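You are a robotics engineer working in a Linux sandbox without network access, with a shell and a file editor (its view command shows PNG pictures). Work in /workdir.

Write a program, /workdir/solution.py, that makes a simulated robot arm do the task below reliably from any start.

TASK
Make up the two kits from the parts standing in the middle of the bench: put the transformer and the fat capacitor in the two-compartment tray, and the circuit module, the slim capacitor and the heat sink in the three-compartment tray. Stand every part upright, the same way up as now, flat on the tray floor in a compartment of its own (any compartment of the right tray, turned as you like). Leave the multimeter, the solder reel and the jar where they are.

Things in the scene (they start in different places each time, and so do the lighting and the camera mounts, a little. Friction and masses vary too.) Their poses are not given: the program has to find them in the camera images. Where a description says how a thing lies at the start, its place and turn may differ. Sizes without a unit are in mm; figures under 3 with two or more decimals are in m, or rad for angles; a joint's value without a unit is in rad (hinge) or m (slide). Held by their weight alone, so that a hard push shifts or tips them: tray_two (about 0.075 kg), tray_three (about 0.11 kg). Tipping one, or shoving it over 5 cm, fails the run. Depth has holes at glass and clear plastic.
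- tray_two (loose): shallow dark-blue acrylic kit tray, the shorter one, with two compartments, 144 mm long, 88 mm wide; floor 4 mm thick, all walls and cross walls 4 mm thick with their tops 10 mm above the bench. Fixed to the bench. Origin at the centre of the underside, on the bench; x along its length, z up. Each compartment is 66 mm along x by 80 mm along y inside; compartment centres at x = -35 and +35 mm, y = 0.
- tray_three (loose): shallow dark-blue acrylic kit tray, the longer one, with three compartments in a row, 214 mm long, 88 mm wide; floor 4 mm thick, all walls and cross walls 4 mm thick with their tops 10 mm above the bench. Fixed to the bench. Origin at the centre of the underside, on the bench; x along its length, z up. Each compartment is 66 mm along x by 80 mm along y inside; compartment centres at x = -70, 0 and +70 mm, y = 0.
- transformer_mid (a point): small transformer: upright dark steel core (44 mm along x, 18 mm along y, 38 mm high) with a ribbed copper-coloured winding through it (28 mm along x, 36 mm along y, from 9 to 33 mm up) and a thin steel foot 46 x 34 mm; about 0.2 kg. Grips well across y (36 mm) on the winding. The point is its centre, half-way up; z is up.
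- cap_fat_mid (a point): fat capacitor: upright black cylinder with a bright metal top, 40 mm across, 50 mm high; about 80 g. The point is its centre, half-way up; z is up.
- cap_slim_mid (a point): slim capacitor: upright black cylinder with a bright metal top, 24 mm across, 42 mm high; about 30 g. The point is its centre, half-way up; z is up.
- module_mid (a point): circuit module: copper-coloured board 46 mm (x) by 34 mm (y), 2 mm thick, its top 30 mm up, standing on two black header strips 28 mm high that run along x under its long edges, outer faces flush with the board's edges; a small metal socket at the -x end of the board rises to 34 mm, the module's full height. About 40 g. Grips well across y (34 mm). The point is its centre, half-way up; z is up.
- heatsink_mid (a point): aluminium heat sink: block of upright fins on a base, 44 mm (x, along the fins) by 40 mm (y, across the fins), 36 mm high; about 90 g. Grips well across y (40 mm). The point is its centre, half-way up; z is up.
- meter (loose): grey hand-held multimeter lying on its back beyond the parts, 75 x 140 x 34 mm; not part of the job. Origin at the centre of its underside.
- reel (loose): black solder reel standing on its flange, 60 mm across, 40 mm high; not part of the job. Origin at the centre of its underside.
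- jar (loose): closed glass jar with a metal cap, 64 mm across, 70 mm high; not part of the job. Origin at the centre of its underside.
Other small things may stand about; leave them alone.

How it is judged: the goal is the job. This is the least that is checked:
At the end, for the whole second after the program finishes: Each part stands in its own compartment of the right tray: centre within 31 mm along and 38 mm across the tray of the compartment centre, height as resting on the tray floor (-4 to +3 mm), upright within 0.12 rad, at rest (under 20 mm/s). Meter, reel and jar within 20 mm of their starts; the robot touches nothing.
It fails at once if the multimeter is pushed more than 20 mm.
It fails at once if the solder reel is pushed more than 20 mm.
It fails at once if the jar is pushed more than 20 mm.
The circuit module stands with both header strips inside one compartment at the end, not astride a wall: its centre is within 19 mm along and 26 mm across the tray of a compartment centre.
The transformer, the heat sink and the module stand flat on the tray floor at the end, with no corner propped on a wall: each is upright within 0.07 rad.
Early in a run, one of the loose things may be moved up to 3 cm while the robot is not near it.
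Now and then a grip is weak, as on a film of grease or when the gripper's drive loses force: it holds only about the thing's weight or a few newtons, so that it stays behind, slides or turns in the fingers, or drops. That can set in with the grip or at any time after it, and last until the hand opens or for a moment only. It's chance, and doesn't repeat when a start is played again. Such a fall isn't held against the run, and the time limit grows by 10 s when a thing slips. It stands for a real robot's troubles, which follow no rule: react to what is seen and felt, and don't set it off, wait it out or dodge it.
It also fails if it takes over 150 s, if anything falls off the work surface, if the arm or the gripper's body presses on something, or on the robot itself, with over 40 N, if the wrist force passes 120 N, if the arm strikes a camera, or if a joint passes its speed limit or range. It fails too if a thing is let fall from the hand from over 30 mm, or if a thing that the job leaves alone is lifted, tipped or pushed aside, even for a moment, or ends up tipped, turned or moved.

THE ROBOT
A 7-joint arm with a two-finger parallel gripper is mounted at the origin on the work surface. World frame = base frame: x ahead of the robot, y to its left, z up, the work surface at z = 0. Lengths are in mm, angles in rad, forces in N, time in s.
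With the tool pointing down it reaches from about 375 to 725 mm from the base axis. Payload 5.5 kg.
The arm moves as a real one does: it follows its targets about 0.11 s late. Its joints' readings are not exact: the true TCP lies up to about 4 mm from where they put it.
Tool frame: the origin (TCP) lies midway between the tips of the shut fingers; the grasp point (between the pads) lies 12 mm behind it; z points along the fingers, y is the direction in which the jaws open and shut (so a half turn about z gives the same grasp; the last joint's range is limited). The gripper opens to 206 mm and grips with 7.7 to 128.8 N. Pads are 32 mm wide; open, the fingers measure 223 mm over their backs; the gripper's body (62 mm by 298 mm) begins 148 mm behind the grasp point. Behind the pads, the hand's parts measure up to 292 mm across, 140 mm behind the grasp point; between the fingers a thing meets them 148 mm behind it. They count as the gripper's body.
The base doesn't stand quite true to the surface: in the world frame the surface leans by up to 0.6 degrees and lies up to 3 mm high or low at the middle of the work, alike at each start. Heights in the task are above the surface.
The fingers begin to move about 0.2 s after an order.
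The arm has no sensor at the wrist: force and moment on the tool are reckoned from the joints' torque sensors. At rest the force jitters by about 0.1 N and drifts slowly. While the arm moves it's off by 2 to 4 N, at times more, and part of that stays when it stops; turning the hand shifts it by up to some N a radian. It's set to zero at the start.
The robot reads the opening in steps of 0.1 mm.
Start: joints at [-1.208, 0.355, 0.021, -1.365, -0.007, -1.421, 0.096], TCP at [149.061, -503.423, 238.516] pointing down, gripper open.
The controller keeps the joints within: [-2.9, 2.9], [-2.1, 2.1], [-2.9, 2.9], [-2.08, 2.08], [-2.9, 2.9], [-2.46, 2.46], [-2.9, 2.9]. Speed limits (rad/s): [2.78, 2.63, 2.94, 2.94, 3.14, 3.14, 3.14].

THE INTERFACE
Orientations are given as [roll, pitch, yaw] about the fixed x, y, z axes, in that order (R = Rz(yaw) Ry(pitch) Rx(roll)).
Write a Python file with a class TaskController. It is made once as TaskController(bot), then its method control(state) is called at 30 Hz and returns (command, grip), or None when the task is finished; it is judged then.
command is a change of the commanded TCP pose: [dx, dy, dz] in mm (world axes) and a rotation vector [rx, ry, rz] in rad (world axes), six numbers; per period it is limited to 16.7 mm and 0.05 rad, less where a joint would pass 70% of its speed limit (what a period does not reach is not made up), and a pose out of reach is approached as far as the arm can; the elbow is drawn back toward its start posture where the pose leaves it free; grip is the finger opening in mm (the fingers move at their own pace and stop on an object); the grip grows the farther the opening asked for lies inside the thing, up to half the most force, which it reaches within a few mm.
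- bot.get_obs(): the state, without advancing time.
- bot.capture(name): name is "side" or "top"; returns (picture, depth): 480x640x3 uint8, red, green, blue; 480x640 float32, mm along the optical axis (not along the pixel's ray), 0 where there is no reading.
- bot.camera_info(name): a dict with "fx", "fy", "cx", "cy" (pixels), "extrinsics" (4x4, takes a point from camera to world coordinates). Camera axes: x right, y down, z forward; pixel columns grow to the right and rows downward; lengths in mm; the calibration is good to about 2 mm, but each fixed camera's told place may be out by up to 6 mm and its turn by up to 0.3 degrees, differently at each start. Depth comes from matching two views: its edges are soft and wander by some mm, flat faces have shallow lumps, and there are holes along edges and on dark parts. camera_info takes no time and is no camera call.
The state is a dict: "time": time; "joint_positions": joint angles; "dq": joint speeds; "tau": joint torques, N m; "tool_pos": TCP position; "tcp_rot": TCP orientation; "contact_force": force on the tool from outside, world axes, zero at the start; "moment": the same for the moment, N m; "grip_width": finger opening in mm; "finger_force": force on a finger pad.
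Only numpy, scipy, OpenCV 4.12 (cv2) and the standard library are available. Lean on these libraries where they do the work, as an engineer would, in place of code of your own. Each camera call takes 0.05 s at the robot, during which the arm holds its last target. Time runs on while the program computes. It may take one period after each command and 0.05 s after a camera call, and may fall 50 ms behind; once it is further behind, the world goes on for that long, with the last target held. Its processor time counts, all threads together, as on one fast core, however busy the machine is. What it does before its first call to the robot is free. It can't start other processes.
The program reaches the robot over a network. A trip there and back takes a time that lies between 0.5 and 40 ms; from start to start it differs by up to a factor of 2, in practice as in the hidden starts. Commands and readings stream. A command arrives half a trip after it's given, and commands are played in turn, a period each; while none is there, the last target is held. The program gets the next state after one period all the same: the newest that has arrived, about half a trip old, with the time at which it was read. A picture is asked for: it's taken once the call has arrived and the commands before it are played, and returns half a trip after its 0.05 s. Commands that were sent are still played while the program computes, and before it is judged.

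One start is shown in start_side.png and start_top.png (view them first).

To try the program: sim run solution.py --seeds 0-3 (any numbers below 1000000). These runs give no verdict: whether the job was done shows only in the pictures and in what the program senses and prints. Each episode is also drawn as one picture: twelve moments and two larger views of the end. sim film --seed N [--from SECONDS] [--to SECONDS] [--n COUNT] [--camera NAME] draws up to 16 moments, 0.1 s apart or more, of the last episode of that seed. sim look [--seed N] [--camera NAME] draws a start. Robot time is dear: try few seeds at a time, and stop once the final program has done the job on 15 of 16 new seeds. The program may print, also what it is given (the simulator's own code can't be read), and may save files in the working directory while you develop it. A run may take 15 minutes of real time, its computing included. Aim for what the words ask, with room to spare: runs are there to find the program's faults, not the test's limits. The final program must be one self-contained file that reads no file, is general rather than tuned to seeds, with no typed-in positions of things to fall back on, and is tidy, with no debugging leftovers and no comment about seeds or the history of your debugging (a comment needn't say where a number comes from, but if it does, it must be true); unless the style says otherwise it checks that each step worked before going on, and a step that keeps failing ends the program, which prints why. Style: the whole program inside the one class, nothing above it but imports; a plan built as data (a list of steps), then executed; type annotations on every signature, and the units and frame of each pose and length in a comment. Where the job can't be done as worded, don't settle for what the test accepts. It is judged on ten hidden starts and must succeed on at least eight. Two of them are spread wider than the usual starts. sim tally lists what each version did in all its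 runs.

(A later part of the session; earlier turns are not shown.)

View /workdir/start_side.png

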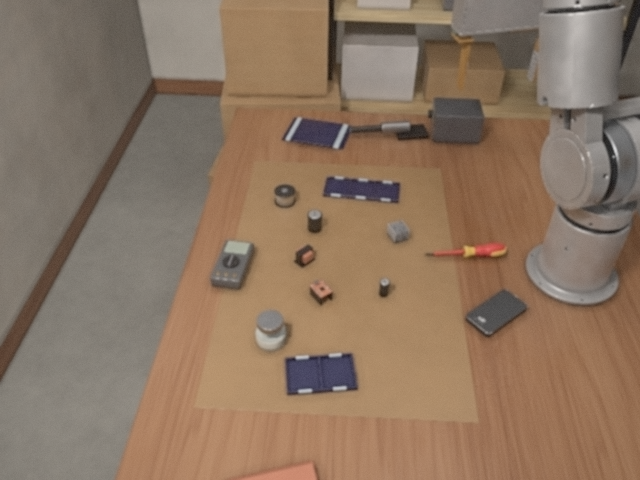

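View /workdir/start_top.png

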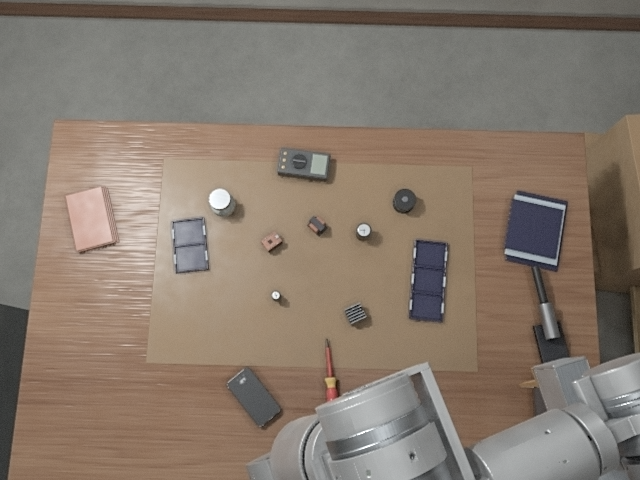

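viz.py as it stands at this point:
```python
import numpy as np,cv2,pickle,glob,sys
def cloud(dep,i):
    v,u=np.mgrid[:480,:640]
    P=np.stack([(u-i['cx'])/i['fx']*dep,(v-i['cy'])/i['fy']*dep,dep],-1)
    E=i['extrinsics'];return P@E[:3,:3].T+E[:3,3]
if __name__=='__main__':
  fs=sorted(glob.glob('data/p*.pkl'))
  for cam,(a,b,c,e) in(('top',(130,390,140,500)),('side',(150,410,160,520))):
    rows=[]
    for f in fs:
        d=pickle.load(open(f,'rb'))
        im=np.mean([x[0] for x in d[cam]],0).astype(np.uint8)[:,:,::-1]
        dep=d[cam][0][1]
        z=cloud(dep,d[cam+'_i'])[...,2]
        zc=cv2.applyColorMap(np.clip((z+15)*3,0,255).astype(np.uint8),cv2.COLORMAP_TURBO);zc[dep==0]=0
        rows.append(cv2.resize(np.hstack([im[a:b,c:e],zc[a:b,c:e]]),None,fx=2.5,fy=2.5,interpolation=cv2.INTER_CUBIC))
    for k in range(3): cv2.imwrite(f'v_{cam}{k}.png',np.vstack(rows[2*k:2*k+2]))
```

```bash
cd /workdir; cat > solution.py <<'E'
from collections import Counter
from collections.abc import Callable, Generator, Iterable
from types import SimpleNamespace as Record
from typing import Any

import cv2
import numpy as np
from scipy import ndimage
from scipy.spatial.transform import Rotation


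class TaskController:
    """Makes up the two kits: look, plan one transfer as a list of steps, run it, look again.

    Units are mm, rad, N and s throughout; pixels are (column, row). Two frames are used:
      arm frame   - the world frame as the joint readings give it; every motion is in it.
      scene frame - the world frame as a camera's told pose gives it; all that is seen is in it.
    They differ by up to a centimetre, so the offset is learnt from each part set down.
    A hand pose is [x, y, z, yaw, pitch] of the TCP in the arm frame. At pitch 0 the fingers
    point down; the pads lie along the yaw direction and the jaws move at right angles to it.
    """

    Motion = Generator[np.ndarray, None, Any]  # yields one command per period
    Step = tuple[Callable[..., Motion], dict[str, Any]]  # an action and its arguments

    class StepFailed(Exception):
        """A step did not work; the job goes on from a fresh look."""

    class JobFailed(Exception):
        """There is no point in going on."""

    # Parts, in order of preference. size: (x, y, z) in mm, part frame. solids: (colour, centre x,
    # centre y, length, width, bottom, top) in mm from the centre of the underside.
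    # sure: the match score from which a part is taken to be where it was expected.
    PARTS = {
        "slim capacitor": Record(tray="three", size=(24, 24, 42), round=True, sure=0.78, solids=[
            ("black", 0, 0, 24, 24, 0, 42), ("metal", 0, 0, 18, 18, 41, 42)]),
        "fat capacitor": Record(tray="two", size=(40, 40, 50), round=True, sure=0.8, solids=[
            ("black", 0, 0, 40, 40, 0, 50), ("metal", 0, 0, 32, 32, 49, 50)]),
        "heat sink": Record(tray="three", size=(44, 40, 36), round=False, sure=0.8, solids=[
            ("aluminium", 0, 0, 44, 40, 0, 6), ("black", 0, 0, 42, 38, 5, 7),
            *[("aluminium", 0, y, 44, 3, 0, 36) for y in np.linspace(-18.4, 18.4, 6)]]),
        "circuit module": Record(tray="three", size=(46, 34, 34), round=False, sure=0.72, solids=[
            ("black", 0, 14, 46, 6, 0, 28), ("black", 0, -14, 46, 6, 0, 28),
            ("copper", 0, 0, 46, 34, 28, 30), ("steel", 2, 0, 10, 10, 29, 31),
            ("metal", -18, 0, 8, 8, 30, 34)]),
        "transformer": Record(tray="two", size=(46, 36, 38), round=False, sure=0.8, solids=[
            ("black", 0, 0, 46, 34, 0, 2), ("copper", 0, 0, 28, 36, 9, 33),
            ("steel", 0, 0, 44, 18, 0, 38)]),
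    }
    # RGB of the materials under a light in which the bench has the grey level BENCH_GREY.
    COLOURS = {"metal": (195, 198, 200), "aluminium": (175, 177, 180), "copper": (190, 140, 120),
               "steel": (80, 80, 82), "black": (55, 55, 55)}
    BENCH_GREY = 135.0
    # Trays: outer (length, width) and the compartment centres along x, mm, tray frame.
    TRAYS = {"two": Record(size=(144, 88), cells=(-35, 35)),
             "three": Record(size=(214, 88), cells=(-70, 0, 70))}
    CELL = np.array([66.0, 80.0])  # mm, a compartment's inside along and across the tray
    FLOOR, WALL = 4.0, 10.0  # mm above the bench: tray floor, tops of the walls
    WALL_GAP = 5.0  # mm, least gap to the walls for a part to count as flat on the floor

    PERIOD = 1 / 30  # s
    TIME_LIMIT = 143.0  # s, nothing is begun that would end later
    TRIES = 5  # per part
    REACH = (375.0, 725.0)  # mm from the base axis, fingers down
    PAD_WIDTH, FINGER = 32.0, 12.0  # mm; a finger's thickness includes its outward lean
    TIP_HEIGHT = 15.0  # mm, fingertips above the underside of a held part
    HOVER = 100.0  # mm, TCP height (arm frame) at which hand and part clear everything
    SQUEEZE = 2.0  # mm, opening asked for inside a held part
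    RELEASE = 12.0  # mm, added to the opening to let go
    FAST, CARRY, VERTICAL, TOUCH = 420.0, 200.0, 110.0, 7.0  # mm/s
    TURN_RATE = 1.1  # rad/s
    WRIST_RANGE = 2.4  # rad, most hand yaw to either side of the arm's bearing
    MAP_CORNER, MAP_SHAPE, MAP_STEP = np.array([250.0, -560.0]), (560, 300), 2.0  # mm, cells, mm

    def __init__(self, bot: Any) -> None:
        self.models = {name: self._build_model(part) for name, part in self.PARTS.items()}
        self.bot = bot
        self.job = self._run()
        self.state: dict[str, Any] = {}
        self.target = np.zeros(5)  # commanded hand pose
        self.opening = 0.0  # mm, commanded
        self.held: Record | None = None  # the grip in progress
        self.last_move: Record | None = None  # a finished transfer, yet to be looked at
        self.expected: dict[str, Record] = {}  # where each part should be, scene frame
        self.scene: Record | None = None
        # Scene frame minus arm frame: (x, y) in mm and its four slopes in mm per mm.
        self.offset = np.zeros(6)
        self.offset_cov = np.diag([5.0, 5.0, 0.003, 0.003, 0.003, 0.003]) ** 2

    def control(self, state: dict[str, Any]) -> tuple[np.ndarray, float] | None:
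        self.state = state
        try:
            return next(self.job), self.opening
        except StopIteration:
            print("Both kits are made up.")
        except self.JobFailed as reason:
            print(f"Stopped: {reason}")
        return None

    # ------------------------------------------------------------------ the job

    def _run(self) -> Motion:
        """Looks, then executes the next plan, until every part is seen in its place."""
        self.target = self._measured_pose()
        self.opening = float(self.state["grip_width"])
        park = self.target.copy()  # the start pose leaves both cameras a free view
        tries: Counter[str] = Counter()
        trouble = "it was not seen in its place afterwards"
        while True:
            yield from self._look()
            waiting = [name for name in self.PARTS if not self._in_place(name)]
            if not waiting:
                return
            name, plan = self._next_plan(waiting)
            tries[name] += 1
            if tries[name] > self.TRIES:
                raise self.JobFailed(f"{self.TRIES} tries at the {name} failed, last because {trouble}")
            if self.state["time"] + 12 > self.TIME_LIMIT:
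                raise self.JobFailed(f"no time left for: {', '.join(waiting)}")
            try:
                for action, arguments in plan:
                    yield from action(**arguments)
            except self.StepFailed as reason:
                trouble = str(reason)
                print(f"{self.state['time']:.1f} s, {name}: {trouble}")
                yield from self._abandon()
            yield from self._rise()
            yield from self._travel(park)

    def _in_place(self, name: str) -> bool:
        """Whether the part was seen upright, clear of the walls, in a compartment of its own."""
        part = self.scene.parts[name]
        for cell in self._free_cells(name):
            outline = self._rotate(self._outline(name, part.yaw) + part.xy - cell.xy, -cell.yaw)
            if (self.CELL / 2 - abs(outline)).min() >= self.WALL_GAP:
                return True
        return False

    def _free_cells(self, name: str) -> list[Record]:
        """The compartments (xy, yaw in the scene frame) of a part's tray that no other part is in."""
        kind = self.PARTS[name].tray
        tray = self.scene.trays[kind]
        cells = [Record(xy=tray.xy + self._rotate(np.array([x, 0.0]), tray.yaw), yaw=tray.yaw, middle=x == 0)
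                 for x in self.TRAYS[kind].cells]
        others = np.array([part.xy for other, part in self.scene.parts.items() if other != name])
        return [cell for cell in cells
                if not (abs(self._rotate(others - cell.xy, -cell.yaw)) < self.CELL / 2 + 4).all(axis=1).any()]

    # ------------------------------------------------------------------ planning

    def _next_plan(self, waiting: list[str]) -> tuple[str, list[Step]]:
        """Chooses the part with room enough around it and lists the steps of its transfer."""
        options = []
        for rank, name in enumerate(waiting):
            room = self._room_map(name)
            grasps, places = self._grasps(name, room), self._free_cells(name)
            for grasp in grasps:
                for place in self._places(name, grasp, places, room):
                    options.append((grasp.merit + place.merit - 0.7 * rank, name, grasp, place, room))
        if not options:
            raise self.JobFailed(f"no room to move: {', '.join(waiting)}")
        _, name, grasp, place, room = options[int(np.argmax([option[0] for option in options]))]
        route = self._route(name, grasp, place, room)
        return name, [
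            (self._travel, dict(goal=self._hand_pose(grasp.xy, self.HOVER, grasp.yaw), opening=grasp.opening)),
            (self._check_undisturbed, {}),
            (self._descend, dict(z=self.TIP_HEIGHT + grasp.floor)),
            (self._grip, dict(name=name, width=grasp.width)),
            (self._carry, dict(route=route)),
            (self._follow_tray, dict(kind=self.PARTS[name].tray)),
            (self._set_down, dict(z=self.TIP_HEIGHT + self.FLOOR)),
            (self._release, {}),
        ]

    def _grasps(self, name: str, room: np.ndarray) -> list[Record]:
        """Top grasps (scene frame), each at the opening that best shares out the room."""
        part, (length, width, _) = self.scene.parts[name], self.PARTS[name].size
        if self.PARTS[name].round:
            ways = [(yaw, width, 0.0) for yaw in np.arange(18) * np.pi / 18]
        else:
            ways = [(part.yaw, width, 0.0), (part.yaw + np.pi / 2, length, 6.0)]
        ample = 4 + 2.5 * self._offset_doubt()  # mm, a gap beyond which more is of no use
        grasps = []
        for yaw, across, dislike in ways:
            gaps = np.arange(4.0, ample + 2)
            spare = [min(gap, ample, self._room_at(room, part.xy + self._hand_outline(across + 2 * gap, yaw)).min())
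                     for gap in gaps]
            best = int(np.argmax(spare))
            if spare[best] > 1:
                grasps.append(Record(xy=part.xy, yaw=self._wrist_yaws(yaw, part.xy)[0], width=across,
                                     opening=across + 2 * gaps[best], merit=spare[best] - dislike,
                                     floor=self.FLOOR * self._over_tray(part.xy)))
        return grasps

    def _places(self, name: str, grasp: Record, cells: list[Record], room: np.ndarray) -> list[Record]:
        """Ways (scene frame) to set a grasped part square in the middle of a free compartment."""
        places = []
        for cell in cells:
            for yaw in self._wrist_yaws(cell.yaw, cell.xy) + self._wrist_yaws(cell.yaw + np.pi / 2, cell.xy):
                turn = yaw - grasp.yaw
                outline = self._outline(name, self.scene.parts[name].yaw + turn)
                to_walls = (self.CELL / 2 - abs(self._rotate(outline, -cell.yaw))).min()
                hand = self._hand_outline(grasp.width + self.RELEASE, yaw)
                to_things = self._room_at(room, cell.xy + np.vstack([hand, outline])).min()
                merit = min(to_walls, 2 * to_things, 14) - 0.5 * abs(turn)
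                merit += 3 * (cell.middle == (name == "slim capacitor"))  # leaves most room for fingers
                if self._offset_doubt() > 3:  # a quarter turn shows the offset along both axes
                    merit += 2 * abs(np.sin(turn))
                if to_things > 1:
                    places.append(Record(xy=cell.xy, yaw=yaw, merit=merit))
        return places

    def _route(self, name: str, grasp: Record, place: Record, room: np.ndarray) -> list[np.ndarray]:
        """Hand poses for the carry: low and round other things if there is a way, else over them.

        Even the low route lets a part that has slid to the fingertips pass over the tray walls.
        """
        vias = np.mgrid[370:730:25, -450:451:25].reshape(2, -1).T
        share = np.linspace(0, 1, 30)[:, None, None]
        paths = np.concatenate([grasp.xy + share * (vias - grasp.xy), vias + share * (place.xy - vias)])
        steps = np.linalg.norm(np.diff(paths, axis=0, prepend=paths[:1]), axis=2)
        progress = steps.cumsum(axis=0) / (steps.sum(axis=0) + 1e-6)
        load = np.vstack([self._hand_outline(grasp.width, grasp.yaw), self._outline(name, self.scene.parts[name].yaw)])
        swept = paths[:, :, None] + self._rotate(load[::2], (place.yaw - grasp.yaw) * progress[..., None])
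        gaps = self._room_at(room, swept).min(axis=2)
        radius = np.linalg.norm(paths, axis=2)
        usable = ((gaps >= min(6 + self._offset_doubt(), gaps[0, 0] - 1, gaps[-1, 0] - 1))
                  & (radius >= min(self.REACH[0] + 10, radius[0, 0], radius[-1, 0]) - 1)
                  & (radius <= max(self.REACH[1] - 10, radius[0, 0], radius[-1, 0]) + 1)).all(axis=0)
        cost = (steps * (1 + np.maximum(45 - gaps, 0) / 10)).sum(axis=0) + 1e5 * ~usable
        best = int(np.argmin(cost))
        z = self.PARTS[name].size[2] + self.WALL + 3 if usable[best] else self.HOVER
        via_yaw = grasp.yaw + (place.yaw - grasp.yaw) * progress[len(share), best]
        return [self._hand_pose(grasp.xy, z, grasp.yaw), self._hand_pose(vias[best], z, via_yaw),
                self._hand_pose(place.xy, z, place.yaw)]

    def _wrist_yaws(self, yaw: float, xy: np.ndarray) -> list[float]:
        """The hand yaws that give this jaw direction at xy and that the last joint allows, easiest first."""
        bearing = np.arctan2(xy[1], xy[0])
        nearest = (yaw - bearing + np.pi / 2) % np.pi - np.pi / 2
        return [bearing + turn for turn in (nearest, nearest - np.pi, nearest + np.pi) if abs(turn) < self.WRIST_RANGE]

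    def _over_tray(self, xy: np.ndarray) -> bool:
        """Whether a point (mm, scene frame) lies within either tray."""
        return any((2 * abs(self._rotate(xy - tray.xy, -tray.yaw)) < self.TRAYS[kind].size).all()
                   for kind, tray in self.scene.trays.items())

    def _room_map(self, moving: str) -> np.ndarray:
        """Distance in mm from each map cell (scene frame) to all but the trays and the part to be moved."""
        taken = self.scene.clutter.copy()
        for name, part in self.scene.parts.items():
            if name != moving:
                self._fill(taken, (part.xy + self._outline(name, part.yaw) - self.MAP_CORNER) / self.MAP_STEP)
        return self.MAP_STEP * cv2.distanceTransform(1 - taken, cv2.DIST_L2, 5)

    def _room_at(self, room: np.ndarray, xy: np.ndarray) -> np.ndarray:
        """Reads a room map at points (mm, scene frame)."""
        cells = np.moveaxis((xy - self.MAP_CORNER) / self.MAP_STEP, -1, 0)[::-1]
        return ndimage.map_coordinates(room, cells, order=1, mode="nearest")

    # ------------------------------------------------------------------ geometry

    @staticmethod
    def _rotate(xy: np.ndarray, angle: float | np.ndarray) -> np.ndarray:
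        """Turns points about the z axis."""
        turned = (xy[..., 0] + 1j * xy[..., 1]) * np.exp(1j * angle)
        return np.stack([turned.real, turned.imag], axis=-1)

    def _rectangle(self, size: Iterable[float], yaw: float) -> np.ndarray:
        """Points (mm from its centre) round a rectangle of this (length, width), turned by yaw."""
        side = np.stack([np.linspace(-0.5, 0.5, 8, endpoint=False), np.full(8, -0.5)], axis=1)
        square = np.vstack([self._rotate(side, k * np.pi / 2) for k in range(4)])
        return self._rotate(square * np.array(size), yaw)

    def _outline(self, name: str, yaw: float) -> np.ndarray:
        """Points (mm from its centre) round the footprint of an upright part."""
        part = self.PARTS[name]
        if part.round:
            return self._rotate(np.array([part.size[0] / 2, 0]), np.arange(32) * np.pi / 16)
        return self._rectangle(part.size[:2], yaw)

    def _hand_outline(self, opening: float, yaw: float) -> np.ndarray:
        """Points (mm from the TCP) round both fingers at this opening."""
        return self._rectangle((self.PAD_WIDTH, opening + 2 * self.FINGER), yaw)

    @staticmethod
    def _fill(mask: np.ndarray, points: np.ndarray) -> np.ndarray:
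        """Sets the convex hull of the points (column, row) in a mask, and returns the mask."""
        hull = cv2.convexHull(np.rint(points * 16).astype(np.int32))
        return cv2.fillConvexPoly(mask, hull, 1, shift=4)

    # ------------------------------------------------------------------ scene frame to arm frame

    def _offset_terms(self, xy: np.ndarray) -> np.ndarray:
        """The 2 x 6 matrix that takes self.offset to the offset in mm at xy (scene frame)."""
        return np.hstack([np.eye(2), np.kron(np.eye(2), xy - [np.mean(self.REACH), 0])])

    def _offset_doubt(self) -> float:
        """Standard deviation of the offset in its least known direction, mm."""
        return float(np.sqrt(np.linalg.eigvalsh(self.offset_cov[:2, :2])[-1]))

    def _hand_pose(self, xy: np.ndarray, z: float, yaw: float) -> np.ndarray:
        """The hand pose (arm frame), fingers down, over a point given in the scene frame."""
        return np.r_[xy - self._offset_terms(xy) @ self.offset, z, yaw, 0.0]

    def _update_offset(self, terms: np.ndarray, seen: np.ndarray, noise: float) -> None:
        """Kalman update for seen = terms @ offset (mm); readings beyond belief are left out."""
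        surprise = seen - terms @ self.offset
        spread = terms @ self.offset_cov @ terms.T + noise ** 2 * np.eye(len(seen))
        if surprise @ np.linalg.solve(spread, surprise) < 16:
            gain = self.offset_cov @ terms.T @ np.linalg.inv(spread)
            self.offset = self.offset + gain @ surprise
            self.offset_cov = self.offset_cov - gain @ terms @ self.offset_cov

    def _learn_offset(self, move: Record, seen: np.ndarray) -> None:
        """Uses where a moved part is seen: the jaws centre it, and along the pads it keeps its place."""
        pads_before = self._rotate(np.array([1.0, 0.0]), move.gripped[3])
        pads, jaws = self._rotate(np.eye(2), move.released[3])
        before, after = move.seen - move.gripped[:2], seen - move.released[:2]
        terms = [jaws @ self._offset_terms(seen),
                 pads @ self._offset_terms(seen) - pads_before @ self._offset_terms(move.seen)]
        self._update_offset(np.array(terms), np.array([jaws @ after, pads @ after - pads_before @ before]), 1.8)

    # ------------------------------------------------------------------ steps

    def _travel(self, goal: np.ndarray, opening: float | None = None) -> Motion:
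        """Swings the empty hand round the base to a hand pose, setting the opening (mm) on the way."""
        if opening is not None:
            self.opening = opening
        ends = np.array([self.target, goal])
        ends[:, 0], ends[:, 1] = np.hypot(ends[:, 0], ends[:, 1]), np.arctan2(ends[:, 1], ends[:, 0])
        arc = np.linspace(ends[0], ends[1], 12)
        arc[:, 0], arc[:, 1] = arc[:, 0] * np.cos(arc[:, 1]), arc[:, 0] * np.sin(arc[:, 1])
        yield from self._move(arc, self.FAST)
        yield from self._arrive()
        if abs(self.state["grip_width"] - self.opening) > 3 and opening is not None:
            yield from self._wait(1.0)
            if abs(self.state["grip_width"] - self.opening) > 3:
                raise self.StepFailed("the fingers did not reach their opening")

    def _check_undisturbed(self) -> Motion:
        """Makes sure, just before reaching down, that nothing has moved since the plan was made."""
        shifts = self._shifts(self.scene.landmarks)
        yield from self._wait(self.PERIOD)
        if len(shifts):
            raise self.StepFailed("something on the bench has moved")

    def _descend(self, z: float) -> Motion:
        """Lowers the open fingers round the part to a TCP height (mm, arm frame)."""
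        if (yield from self._move([self._at_height(z)], self.VERTICAL, stop_force=12.0)):
            raise self.StepFailed("the fingers met something on the way down")
        yield from self._arrive()

    def _grip(self, name: str, width: float) -> Motion:
        """Closes on the part and checks that something of the expected width (mm) is held."""
        self.opening = width - self.SQUEEZE
        yield from self._await_fingers()
        found = self.state["grip_width"]
        if self.state["finger_force"] < 2 or abs(found - width) > 7:
            raise self.StepFailed(f"the fingers closed to {found:.1f} mm on a {width:.0f} mm part")
        part = self.scene.parts[name]
        self.held = Record(name=name, width=found, seen=part.xy, yaw=part.yaw, gripped=self._measured_pose())

    def _carry(self, route: list[np.ndarray]) -> Motion:
        """Lifts the part to the first hand pose and takes it through the others."""
        yield from self._move(route[:1], self.VERTICAL)
        yield from self._move(route[1:], self.CARRY)
        yield from self._arrive()

    def _follow_tray(self, kind: str) -> Motion:
        """Shifts the hand along with the tray, should that have moved since the plan was made."""
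        tray = self.scene.trays[kind]
        shifts = self._shifts(tray.xy + self._rectangle(self.TRAYS[kind].size, tray.yaw)[::8])
        if len(shifts) >= 2:
            yield from self._move([self.target + np.r_[np.median(shifts, axis=0), 0, 0, 0]], self.CARRY)
            yield from self._arrive()

    def _set_down(self, z: float) -> Motion:
        """Lowers the part until it is felt to land, which is due at this TCP height (mm, arm frame)."""
        landed = yield from self._move([self._at_height(z + 7)], self.VERTICAL / 2, stop_force=8.0)
        if not landed:
            yield from self._wait(0.15)
            landed = yield from self._move([self._at_height(z - 7)], self.TOUCH, stop_force=3.5)
        self.held.firm = landed and abs(self.state["tool_pos"][2] - z) < 6

    def _release(self) -> Motion:
        """Lets go of the part and notes where it should now be seen."""
        move, self.held = self.held, None
        self.opening = move.width + self.RELEASE
        yield from self._wait(0.2)
        move.released = self._measured_pose()
        yield from self._await_fingers()
        xy = move.released[:2] + self._offset_terms(move.released[:2]) @ self.offset
        self.expected[move.name] = Record(xy=xy, yaw=move.yaw + move.released[3] - move.gripped[3])
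        self.last_move = move if move.firm else None
        if self.state["finger_force"] > 2:
            raise self.StepFailed("the fingers did not come free of the part")

    def _abandon(self) -> Motion:
        """After a failed step, leaves the hand empty and free to rise."""
        if self.held is not None:
            yield from self._set_down(self.TIP_HEIGHT)
            yield from self._release()
        elif self.state["finger_force"] > 1:
            self.opening = self.state["grip_width"] + self.RELEASE
            yield from self._await_fingers()

    def _rise(self) -> Motion:
        """Takes the empty hand straight up, clear of everything."""
        yield from self._move([self._at_height(max(self.HOVER, self.target[2]))], 1.5 * self.VERTICAL)

    # ------------------------------------------------------------------ motion

    def _measured_pose(self) -> np.ndarray:
        """The hand pose that the joints report, with the yaw taken nearest the commanded one."""
        _, pitch, yaw = self.state["tcp_rot"]
        yaw = self.target[3] + (yaw - self.target[3] + np.pi) % (2 * np.pi) - np.pi
        return np.r_[self.state["tool_pos"], yaw, pitch]

    def _at_height(self, z: float) -> np.ndarray:
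        """The commanded hand pose at another height (mm, arm frame)."""
        return np.r_[self.target[:2], z, self.target[3:]]

    def _command(self, pose: np.ndarray) -> np.ndarray:
        """Makes a hand pose the target and returns the change as a command."""
        old, new = Rotation.from_euler("ZY", [self.target[3:], pose[3:]])
        change = np.r_[pose[:3] - self.target[:3], (new * old.inv()).as_rotvec()]
        self.target = pose.copy()
        return change

    def _move(self, poses: Iterable[np.ndarray], speed: float, stop_force: float = np.inf) -> Motion:
        """Moves smoothly through hand poses at up to speed (mm/s), watching any held part.

        Returns True, having stopped, if the upward force on the hand grows by stop_force (N).
        """
        poses = np.array([self.target, *poses])
        legs = np.diff(poses, axis=0)
        times = np.maximum(np.linalg.norm(legs[:, :3], axis=1) / speed,
                           np.linalg.norm(legs[:, 3:], axis=1) / self.TURN_RATE) + 1e-6
        times = np.r_[0, times.cumsum()]
        ease = 2 if speed <= self.TOUCH else 7  # periods: half the time to get up to speed
        clock = np.arange(-ease, times[-1] / self.PERIOD + ease + 1) * self.PERIOD
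        track = np.stack([np.interp(clock, times, column) for column in poses.T], axis=1)
        track = ndimage.convolve1d(track, np.hanning(2 * ease + 1) / ease, axis=0, mode="nearest")
        unloaded = self.state["contact_force"][2]
        for pose in track[1:]:
            yield self._command(pose)
            self._watch_grip()
            if self.state["contact_force"][2] - unloaded > stop_force:
                yield self._command(self._at_height(min(self.state["tool_pos"][2], pose[2] + 16)))
                return True
        return False

    def _arrive(self) -> Motion:
        """Waits for the arm to reach its target, making up for any motion that it cut short."""
        goal = self.target.copy()
        for _ in range(3):
            for _ in range(15):
                yield from self._wait(self.PERIOD)
                error = goal - self._measured_pose()
                if np.linalg.norm(error[:3]) < 1.5 and abs(error[3:]).max() < 0.01:
                    return
            if np.linalg.norm(error[:3]) < 4 and abs(error[3:]).max() < 0.03:
                return
            self.target = self._measured_pose()
            yield from self._move([goal], self.CARRY)
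        raise self.StepFailed(f"the arm cannot reach {goal[:3].round()}")

    def _wait(self, seconds: float) -> Motion:
        """Holds the target, watching any held part."""
        for _ in range(round(seconds / self.PERIOD)):
            yield np.zeros(6)
            self._watch_grip()

    def _await_fingers(self) -> Motion:
        """Waits until the fingers have started and stopped again."""
        yield from self._wait(0.35)
        for _ in range(20):
            before = self.state["grip_width"]
            yield from self._wait(0.1)
            if abs(self.state["grip_width"] - before) < 0.15:
                return

    def _watch_grip(self) -> None:
        """Fails the step if the held part has left the fingers."""
        if self.held and self.state["finger_force"] < 0.5 and self.state["grip_width"] < self.opening + 0.6:
            self.held = None
            raise self.StepFailed("it slipped out of the fingers")

    # ------------------------------------------------------------------ seeing

    def _look(self) -> Motion:
        """Finds trays, parts and all else from the park pose, and stores them as self.scene."""
        for _ in range(3):
            top, side = self._view("top", 3), self._view("side", 1)
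            trays = self._find_trays(top)
            top.backdrop = self._backdrop(top, trays)
            relief = self._relief(top)
            spots = self._spots(top, relief)
            parts = self._find_parts(top, spots)
            yield from self._wait(self.PERIOD)
            missing = [f"{kind}-compartment tray" for kind in self.TRAYS if kind not in trays]
            missing += [name for name in self.PARTS if name not in parts]
            if not missing:
                break
        else:
            raise self.JobFailed(f"cannot find: {', '.join(missing)}")
        if self.scene is None:  # the side camera errs independently, which gives a first estimate
            gaps = [trays[kind].xy - tray.xy for kind, tray in self._find_trays(side).items()]
            if gaps:
                self._update_offset(np.eye(2, 6), np.mean(gaps, axis=0), 6.5)
        if self.last_move is not None:
            self._learn_offset(self.last_move, parts[self.last_move.name].xy)
        self.last_move, self.expected = None, dict(parts)
        self.scene = Record(trays=trays, parts=parts, views=(top, side), clutter=self._clutter(top, relief, trays, parts),
                            landmarks=np.array(spots + [part.xy for part in parts.values()]))

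    def _view(self, camera: str, frames: int) -> Record:
        """The mean of a few frames, with the camera's place (eye, mm) and its projection."""
        pictures, depths = map(np.array, zip(*[self.bot.capture(camera) for _ in range(frames)]))
        info = self.bot.camera_info(camera)
        pose = np.array(info["extrinsics"], float)
        lens = np.array([[info["fx"], 0, info["cx"]], [0, info["fy"], info["cy"]], [0, 0, 1]])
        return Record(camera=camera, picture=pictures.mean(axis=0, dtype=np.float32),
                      depth=depths.sum(axis=0) / np.maximum((depths > 0).sum(axis=0), 1),
                      eye=pose[:3, 3], to_pixel=lens @ pose[:3, :3].T)

    @staticmethod
    def _project(view: Record, points: np.ndarray) -> np.ndarray:
        """Pixels of points (mm, scene frame)."""
        rays = (points - view.eye) @ view.to_pixel.T
        return rays[..., :2] / rays[..., 2:]

    @staticmethod
    def _rays(view: Record, pixels: np.ndarray) -> np.ndarray:
        """Directions (scene frame) through pixels, per mm of depth."""
        return np.insert(pixels, 2, 1, axis=-1) @ np.linalg.inv(view.to_pixel).T

    def _on_level(self, view: Record, pixels: np.ndarray, z: float) -> np.ndarray:
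        """The (x, y) in mm, scene frame, at which pixels show the level z."""
        rays = self._rays(view, pixels)
        return (view.eye + rays * (z - view.eye[2]) / rays[..., 2:])[..., :2]

    def _find_trays(self, view: Record) -> dict[str, Record]:
        """Trays (xy, yaw in the scene frame): the blue rectangles of the right sizes."""
        blue = cv2.resize(view.picture[..., 2] - view.picture[..., 1], None, fx=2, fy=2) > 6
        mask = cv2.morphologyEx(blue.astype(np.uint8), cv2.MORPH_CLOSE, np.ones((5, 5), np.uint8))
        mask = cv2.morphologyEx(mask, cv2.MORPH_OPEN, np.ones((5, 5), np.uint8))
        trays: dict[str, Record] = {}
        for outline in cv2.findContours(mask, cv2.RETR_EXTERNAL, cv2.CHAIN_APPROX_SIMPLE)[0]:
            edge = self._on_level(view, outline[:, 0] / 2 - 0.25, self.WALL / 2)
            centre, sides, degrees = cv2.minAreaRect(edge.astype(np.float32))
            yaw = np.radians(degrees + 90 * (sides[0] < sides[1]))
            for kind, tray in self.TRAYS.items():
                misfit = np.linalg.norm(np.sort(sides)[::-1] - tray.size)  # mm
                if misfit < (trays[kind].misfit if kind in trays else 28):
                    trays[kind] = Record(xy=np.array(centre), yaw=yaw, misfit=misfit)
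        return trays

    def _tray_cover(self, view: Record, kind: str, tray: Record) -> np.ndarray:
        """Mask of the pixels that a tray covers."""
        rim = tray.xy + self._rectangle(self.TRAYS[kind].size, tray.yaw)
        return self._fill(np.zeros(view.depth.shape, np.uint8), self._project(view, np.insert(rim, 2, self.WALL / 2, axis=1)))

    def _backdrop(self, view: Record, trays: dict[str, Record]) -> np.ndarray:
        """The picture as it would be with only the empty trays on the bench; also sets view.light."""
        backdrop = cv2.medianBlur(view.picture.astype(np.uint8), 71).astype(np.float32)
        view.light = backdrop.mean(axis=2) / self.BENCH_GREY
        for kind, tray in trays.items():
            cover = self._tray_cover(view, kind, tray) > 0
            inside = view.picture[cover]
            backdrop[cover] = np.median(inside[inside[:, 2] > inside[:, 1]], axis=0)
        return backdrop

    def _relief(self, view: Record) -> np.ndarray:
        """Height in mm of each pixel above a plane fitted to the bench; 0 outside the work area."""
        pixels = np.indices(view.depth.shape)[::-1].transpose(1, 2, 0)
        points = view.eye + self._rays(view, pixels) * view.depth[..., None]
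        x, y, z = np.moveaxis(points, -1, 0)
        near = (view.depth > 0) & (x > self.MAP_CORNER[0]) & (np.hypot(x, y) < self.REACH[1] + 125) & (z > -40)
        sample = points[near][::7]
        terms, plane = np.insert(sample[:, :2], 2, 1, axis=1), np.array([0, 0, np.median(sample[:, 2])])
        for band in (15, 9):  # mm
            flat = abs(sample[:, 2] - terms @ plane) < band
            plane = np.linalg.lstsq(terms[flat], sample[flat, 2], rcond=None)[0]
        height = np.where(near, z - plane[0] * x - plane[1] * y - plane[2], 0).astype(np.float32)
        return cv2.GaussianBlur(height, (0, 0), 2) / (cv2.GaussianBlur(near.astype(np.float32), (0, 0), 2) + 1e-3)

    @staticmethod
    def _tint_gap(picture: np.ndarray, reference: np.ndarray) -> np.ndarray:
        """How far each pixel's hue is from the reference's; shadows hardly count."""
        hues = [image / (image.mean(axis=2, keepdims=True) + 10) for image in (picture, reference)]
        gap = hues[0] - hues[1]
        return np.linalg.norm(gap - gap.mean(axis=2, keepdims=True), axis=2)

    def _spots(self, view: Record, relief: np.ndarray) -> list[np.ndarray]:
        """Places (mm, scene frame) within reach where height or colour suggests a small thing."""
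        local = cv2.medianBlur(view.picture.astype(np.uint8), 29).astype(np.float32)
        odd = self._tint_gap(view.picture, local) * (view.picture[..., 2] - view.picture[..., 1] < 12)
        spots: list[np.ndarray] = []
        for field, least in ((relief, 14), (cv2.GaussianBlur(odd, (0, 0), 3.5), 0.04)):
            peaks = (field == cv2.dilate(field, np.ones((15, 15), np.uint8))) & (field > least) & (relief < 85)
            for xy in self._on_level(view, np.argwhere(peaks)[:, ::-1], 30.0):
                within = xy[0] > self.MAP_CORNER[0] + 50 and self.REACH[0] - 35 < np.hypot(*xy) < self.REACH[1] + 50
                if within and all(np.hypot(*(xy - other)) > 12 for other in spots):
                    spots.append(xy)
        return spots

    def _clutter(self, view: Record, relief: np.ndarray, trays: dict[str, Record], parts: dict[str, Record]) -> np.ndarray:
        """Map (scene frame) of the bench covered by things that are neither tray nor part."""
        known = np.zeros(view.depth.shape, np.uint8)
        for kind, tray in trays.items():
            known |= self._tray_cover(view, kind, tray)
        for name, part in parts.items():
            outline = part.xy + self._outline(name, part.yaw)
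            prism = np.vstack([np.insert(outline, 2, z, axis=1) for z in (0, self.PARTS[name].size[2])])
            self._fill(known, self._project(view, prism))
        beyond = cv2.distanceTransform(1 - known, cv2.DIST_L2, 5)  # pixels
        odd = (self._tint_gap(view.picture, view.backdrop) > 0.13) | (view.picture.mean(axis=2) < 0.4 * view.backdrop.mean(axis=2))
        things = ((odd & (beyond > 2.5)) | ((relief > 22) & (beyond > 6))).astype(np.uint8)
        things = cv2.morphologyEx(things, cv2.MORPH_OPEN, np.ones((3, 3), np.uint8))
        grid = self.MAP_CORNER + self.MAP_STEP * np.indices(self.MAP_SHAPE)[::-1].transpose(1, 2, 0)
        pixels = self._project(view, np.insert(grid, 2, 0, axis=-1)).astype(np.float32)
        return cv2.remap(things, pixels, None, cv2.INTER_NEAREST)

    def _shifts(self, points: np.ndarray) -> np.ndarray:
        """The (x, y) shifts in mm of those landmarks (scene frame) that moved since the last look.

        A landmark that the arm now hides matches nowhere, and so does not count as moved.
        """
        shifts = []
        for before in self.scene.views:
            now = self._view(before.camera, 1)
            for pixel in self._project(before, np.insert(points, 2, 15, axis=1)).round():
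                patch = cv2.getRectSubPix(before.picture, (23, 23), tuple(pixel))
                window = cv2.getRectSubPix(now.picture, (55, 55), tuple(pixel))
                scores = cv2.matchTemplate(window, patch, cv2.TM_CCOEFF_NORMED)
                _, best, _, at = cv2.minMaxLoc(scores)
                if best > 0.88 and best > scores[15:18, 15:18].max() + 0.05:
                    ends = self._on_level(before, np.array([pixel, pixel + at - 16]), 15.0)
                    shifts.append(ends[1] - ends[0])
        return np.array(shifts)

    # ------------------------------------------------------------------ finding parts by drawing them

    def _build_model(self, part: Record) -> Record:
        """A part's surface as coloured points 1 mm apart, about its centre in the part frame."""
        x, y, z = np.mgrid[-26:26, -26:26, -2:53] + 0.5
        paint = np.zeros(x.shape + (3,), np.float32)
        for colour, middle_x, middle_y, length, width, bottom, top in part.solids:
            extent = (np.hypot if part.round else np.maximum)(abs(x - middle_x) / length, abs(y - middle_y) / width)
            paint[(extent <= 0.5) & (z > bottom) & (z < top)] = self.COLOURS[colour]
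        solid = paint.any(axis=-1)
        skin = solid & ~ndimage.binary_erosion(solid)
        normals = -np.stack(np.gradient(solid.astype(float)), axis=-1)[skin]
        normals /= np.linalg.norm(normals, axis=1, keepdims=True) + 1e-6
        points = np.stack([x, y, z - part.size[2] / 2], axis=-1)[skin] - 0.5 * normals
        return Record(points=points, normals=normals, colours=paint[skin])

    def _find_parts(self, view: Record, spots: list[np.ndarray]) -> dict[str, Record]:
        """Parts (xy, yaw in the scene frame): first where they are expected, else at any spot."""
        parts = {}
        for name, expected in self.expected.items():
            fit = self._refine(view, name, expected)
            if fit.score >= self.PARTS[name].sure:
                parts[name] = fit
        spots = spots + [expected.xy for expected in self.expected.values()]
        fits = [fit for name in self.PARTS if name not in parts
                for fit in self._search(view, name, [xy for xy in spots if self._apart(xy, parts.values())])]
        for index in np.argsort([-fit.score for fit in fits]):
            fit = fits[index]
            if fit.name not in parts and self._apart(fit.xy, parts.values()):
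                fit = self._refine(view, fit.name, fit)
                if fit.score >= self.PARTS[fit.name].sure - 0.1:
                    parts[fit.name] = fit
        return parts

    @staticmethod
    def _apart(xy: np.ndarray, fits: Iterable[Record]) -> bool:
        """Whether a place (mm) is too far from all these fits to be the same thing."""
        return all(np.hypot(*(xy - fit.xy)) > 24 for fit in fits)

    def _search(self, view: Record, name: str, spots: list[np.ndarray]) -> list[Record]:
        """The best few fits of a part over all spots and all turns."""
        rough = [self._best_fit(view, name, xy, np.arange(3) * np.pi / 3) for xy in spots]
        kept: list[Record] = []
        for index in np.argsort([-fit.score for fit in rough]):
            if len(kept) < 3 and self._apart(rough[index].xy, kept):
                kept.append(rough[index])
        return [self._best_fit(view, name, fit.xy, np.arange(24) * np.pi / 12) for fit in kept]

    def _refine(self, view: Record, name: str, guess: Record) -> Record:
        """The best fit of a part close to a guess at its xy and yaw."""
        return self._best_fit(view, name, guess.xy, guess.yaw + np.radians(np.arange(-9, 10, 3)))

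    def _best_fit(self, view: Record, name: str, xy: np.ndarray, yaws: np.ndarray) -> Record:
        """The best fit of a part within 20 mm of xy (scene frame) at any of these yaws."""
        patch = self._patch(view, xy)
        fits = [self._fit(view, patch, name, xy, yaw) for yaw in (yaws[:1] if self.PARTS[name].round else yaws)]
        return fits[int(np.argmax([fit.score for fit in fits]))]

    @staticmethod
    def _features(picture: np.ndarray, drawn: bool) -> np.ndarray:
        """Log brightness and two hues of a doubled picture; a drawn one gets the camera's blur."""
        red, green, blue = cv2.split(picture)
        grey = (red + green + blue) / 3 + 10
        soft = cv2.GaussianBlur(grey, (15, 15), 2.8)
        red, blue = red - green, blue - green
        if drawn:
            red, blue = cv2.GaussianBlur(red, (15, 15), 2.8), cv2.GaussianBlur(blue, (15, 15), 2.8)
            grey = cv2.GaussianBlur(grey, (5, 5), 1.1)
        return cv2.merge([np.log(grey), 4 * red / soft, 3 * blue / soft])

    def _patch(self, view: Record, xy: np.ndarray) -> Record:
        """What differs from the backdrop round xy (mm, scene frame), at twice the picture's scale."""
        middle = self._project(view, np.r_[xy, 22.0]).round()
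        picture, backdrop = (
            cv2.resize(cv2.getRectSubPix(image, (48, 48), tuple(middle - 0.5)), None, fx=2, fy=2,
                       interpolation=cv2.INTER_CUBIC).clip(0) for image in (view.picture, view.backdrop))
        plain = self._features(backdrop, drawn=True)
        features = self._features(picture, drawn=False) - plain
        return Record(corner=middle - 24.25, features=features, squares=features ** 2,
                      backdrop=backdrop[16:80, 16:80], plain=plain[16:80, 16:80],
                      light=cv2.getRectSubPix(view.light, (1, 1), tuple(middle))[0, 0])

    def _fit(self, view: Record, patch: Record, name: str, xy: np.ndarray, yaw: float) -> Record:
        """Draws the part as the camera would see it and slides it over the patch; 1 is a perfect score."""
        model, turn = self.models[name], Rotation.from_euler("z", yaw).as_matrix()
        centre = np.r_[xy, (self.PARTS[name].size[2] + self.FLOOR) / 2]
        sight = (view.eye - centre) @ turn  # towards the camera, part frame
        facing = np.flatnonzero(model.normals @ sight >= 0)
        facing = facing[np.argsort(model.points[facing] @ sight)]  # near points are drawn last
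        pixels = self._project(view, model.points[facing] @ turn.T + centre) - self._project(view, centre)
        columns, rows = np.clip(np.rint(2 * pixels).astype(int) + 32, 0, 63).T
        shading = patch.light * (0.6 + 0.4 * np.maximum(model.normals[facing] @ turn[2], 0))
        drawing, cover = patch.backdrop.copy(), np.zeros((64, 64), np.float32)
        drawing[rows, columns], cover[rows, columns] = model.colours[facing] * shading[:, None], 1
        around = cv2.dilate(cover, cv2.getStructuringElement(cv2.MORPH_ELLIPSE, (15, 15)))
        weight = cv2.merge([0.2 * around + 0.8 * cover, around, around])  # a shadow beside it costs little
        template = self._features(drawing, drawn=True) - patch.plain
        overlap = cv2.matchTemplate(patch.features, template * weight, cv2.TM_CCORR)
        energy = cv2.matchTemplate(patch.squares, weight, cv2.TM_CCORR) + (template ** 2 * weight).sum()
        _, score, _, at = cv2.minMaxLoc(2 * overlap / energy)
        found = self._on_level(view, patch.corner + (np.array(at) + 32) / 2, centre[2])
        return Record(name=name, score=score, xy=found, yaw=yaw)
E
cat > devtail.py <<'E'

import pickle, os, time
_Base = TaskController
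class TaskController(_Base):
    def __init__(s, bot):
        s.log=[]; s.caps=[]; s.ev=[]; s.cur=''
        class P:
            def capture(_, c):
                r=bot.capture(c); s.caps.append((s.state['time'],s.cur,c,r[0],r[1].astype(np.float16) if s.cur=='_look' else None)); return r
            def camera_info(_, c): return bot.camera_info(c)
        s.rb=bot
        super().__init__(P())
        for n in '_look _travel _check_undisturbed _descend _grip _carry _follow_tray _set_down _release _abandon _rise'.split():
            setattr(s,n,s.wrap(n,getattr(s,n)))
    def wrap(s,n,f):
        def g(*a,**k):
            s.cur=n
            if n=='_look': s.ev.append((s.state['time'],dict(s.expected)))
            r=yield from f(*a,**k)
            st=s.state
            if n=='_look':
                print(f"{st['time']:.1f} look",' '.join(f"{m[:4]}:{p.score:.2f}" for m,p in sorted(s.scene.parts.items())),'off',s.offset[:2].round(1),round(s._offset_doubt(),1),
                  'placed',[(m[:4],*s._rotate(p.xy-c.xy,-c.yaw).round().astype(int).tolist()) for m,p in s.scene.parts.items() for c in s._free_cells(m) if np.hypot(*(p.xy-c.xy))<35])
            if n=='_grip': s.msg=f"   {s.held.name} at {st['tool_pos'].round(1)} w {st['grip_width']:.1f} F {st['finger_force']:.1f}"
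            if n=='_carry': s.msg+=f" | carry z {s.target[2]:.0f} F {st['finger_force']:.1f}"
            if n=='_set_down': print(s.msg,f"| down {st['tool_pos'].round(1)} firm {s.held.firm}")
            return r
        return g
    def control(s, st):
        try: r=super().control(st)
        except Exception:
            import traceback; print(traceback.format_exc()); r=None
        s.log.append((st['time'],s.cur,s.target.copy(),s.opening,st))
        if r is None:
            n=f"/workdir/runs/{s.log[0][4]['joint_positions'][0]:.7f}"[:14]+f"{int(time.time()*1000)%10**8}.pkl"
            pickle.dump(dict(log=s.log,caps=s.caps,info={c:s.rb.camera_info(c) for c in('top','side')},ev=[(t,{k:dict(xy=v.xy,yaw=v.yaw) for k,v in e.items()}) for t,e in s.ev]),open(n,'wb')); print(n)
        return r
E
mkdir -p runs; cat > t2.py <<'E'
import numpy as np,cv2,pickle,glob,time
from solution import TaskController as T
cv2.setNumThreads(1)
class B:
    def __init__(s,d): s.d=d;s.k=0
    def capture(s,c): s.k+=1;return s.d[c][s.k%4]
    def camera_info(s,c): return s.d[c+'_i']
fs=sorted(glob.glob('data/p*.pkl'),key=lambda f:int(f[6:].split('_')[0]))
ims=[]
for f in fs:
    d=pickle.load(open(f,'rb'));c=T(B(d));c.state=d['st'];t=time.process_time();list(c._look());t1=time.process_time()
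    n,plan=c._next_plan(list(c.PARTS));t2=time.process_time()
    print(f[5:9],round(t1-t,2),round(t2-t1,2),n,c.offset[:2].round(1),round(plan[0][1]['opening']),[round(p.score,2) for p in c.scene.parts.values()],plan[4][1]['route'][1].round(1))
    top=c.scene.views[0]
    grid=c.MAP_CORNER+2*np.indices(c.MAP_SHAPE)[::-1].transpose(1,2,0)
    im=cv2.remap(top.picture,c._project(top,np.insert(grid,2,0,axis=-1)).astype(np.float32),None,1).astype(np.uint8)[:,:,::-1].copy()
    im[c._room_map(n)==0,1]=255
    r=np.array([p[:2] for p in plan[4][1]['route']]);cv2.polylines(im,[((r-c.MAP_CORNER)/2).astype(np.int32)],False,(0,0,255))
    g=plan[0][1];cv2.polylines(im,[((g['goal'][:2]+c._hand_outline(g['opening'],g['goal'][3])-c.MAP_CORNER)/2).astype(np.int32)],True,(255,0,0))
    ims.append(im.transpose(1,0,2)[::-1,::-1][:,40:-40])
ims+=[ims[0]*0]*2
cv2.imwrite('v_a.png',np.vstack([np.hstack(ims[4*i:4*i+4]) for i in range(5)]))
E
OMP_NUM_THREADS=1 OPENBLAS_NUM_THREADS=1 python3 t2.py
```

View /workdir/v_a.png

```text
p0_2 2.83 0.15 slim capacitor [-1.1 -3.2] 52 [0.95, 0.95, 0.91, 0.9, 0.84] [ 471.1 -221.8   55.    -1.7    0. ]
p1_2 2.62 0.19 slim capacitor [0.7 0.7] 52 [0.95, 0.92, 0.92, 0.92, 0.85] [469.3 274.3  55.    0.9   0. ]
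p2_2 3.03 0.13 slim capacitor [ 3.  -1.2] 52 [0.94, 0.93, 0.9, 0.84, 0.77] [ 542.  -198.8  100.     1.5    0. ]
p3_2 2.57 0.14 slim capacitor [-1.3  4.8] 52 [0.97, 0.94, 0.86, 0.83, 0.83] [6.713e+02 1.452e+02 5.500e+01 6.000e-01 0.000e+00]
p4_2 2.99 0.15 slim capacitor [-0.6 -0.5] 52 [0.94, 0.91, 0.89, 0.86, 0.76] [470.6  25.5  55.    0.9   0. ]
p5_3 2.53 0.14 slim capacitor [-2.  -1.7] 52 [0.95, 0.94, 0.88, 0.88, 0.83] [5.97e+02 2.67e+01 5.50e+01 3.00e-01 0.00e+00]
p6_2 2.84 0.15 slim capacitor [-0.8 -0.6] 52 [0.94, 0.92, 0.93, 0.92, 0.81] [470.8 225.6  55.   -0.7   0. ]
p7_2 2.63 0.15 slim capacitor [ 1.7 -4.5] 52 [0.95, 0.92, 0.87, 0.86, 0.8] [ 5.933e+02  2.950e+01  5.500e+01 -3.000e-01  0.000e+00]
p8_2 2.6 0.23 slim capacitor [1.6 3.6] 52 [0.94, 0.92, 0.9, 0.89, 0.81] [ 568.4 -128.6  100.     0.9    0. ]
p9_2 2.44 0.15 slim capacitor [-0.5 -1.5] 52 [0.95, 0.9, 0.86, 0.86, 0.8] [ 545.5 -198.5   55.     0.7    0. ]
p10_ 2.54 0.15 slim capacitor [ 0.4 -3.2] 52 [0.96, 0.92, 0.9, 0.83, 0.8] [ 6.196e+02 -1.468e+02  5.500e+01 -5.000e-01  0.000e+00]
p11_ 2.81 0.14 slim capacitor [-4.9  1.1] 52 [0.97, 0.94, 0.88, 0.86, 0.79] [ 449.9 -351.1   55.     1.1    0. ]
p12_ 3.0 0.14 slim capacitor [-0.6  2.7] 52 [0.95, 0.93, 0.88, 0.89, 0.76] [420.6 247.3  55.    0.9   0. ]
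p13_ 2.64 0.14 slim capacitor [3.8 2. ] 52 [0.94, 0.95, 0.88, 0.86, 0.83] [5.162e+02 1.230e+02 5.500e+01 2.000e-01 0.000e+00]
p14_ 2.94 0.14 slim capacitor [-2.6  2.9] 52 [0.92, 0.94, 0.91, 0.89, 0.81] [ 572.6 -177.9   55.    -0.9    0. ]
p15_ 2.89 0.15 slim capacitor [1.  0.6] 52 [0.95, 0.9, 0.89, 0.85, 0.71] [ 6.94e+02 -2.56e+01  5.50e+01  4.00e-01  0.00e+00]
p16_ 2.54 0.13 slim capacitor [-4.1  2.1] 52 [0.95, 0.92, 0.91, 0.89, 0.8] [474.1  97.9  55.    1.2   0. ]
p17_ 2.73 0.27 slim capacitor [-2.9  5.9] 52 [0.96, 0.91, 0.9, 0.85, 0.82] [ 547.9 -180.9   55.     0.8    0. ]
```

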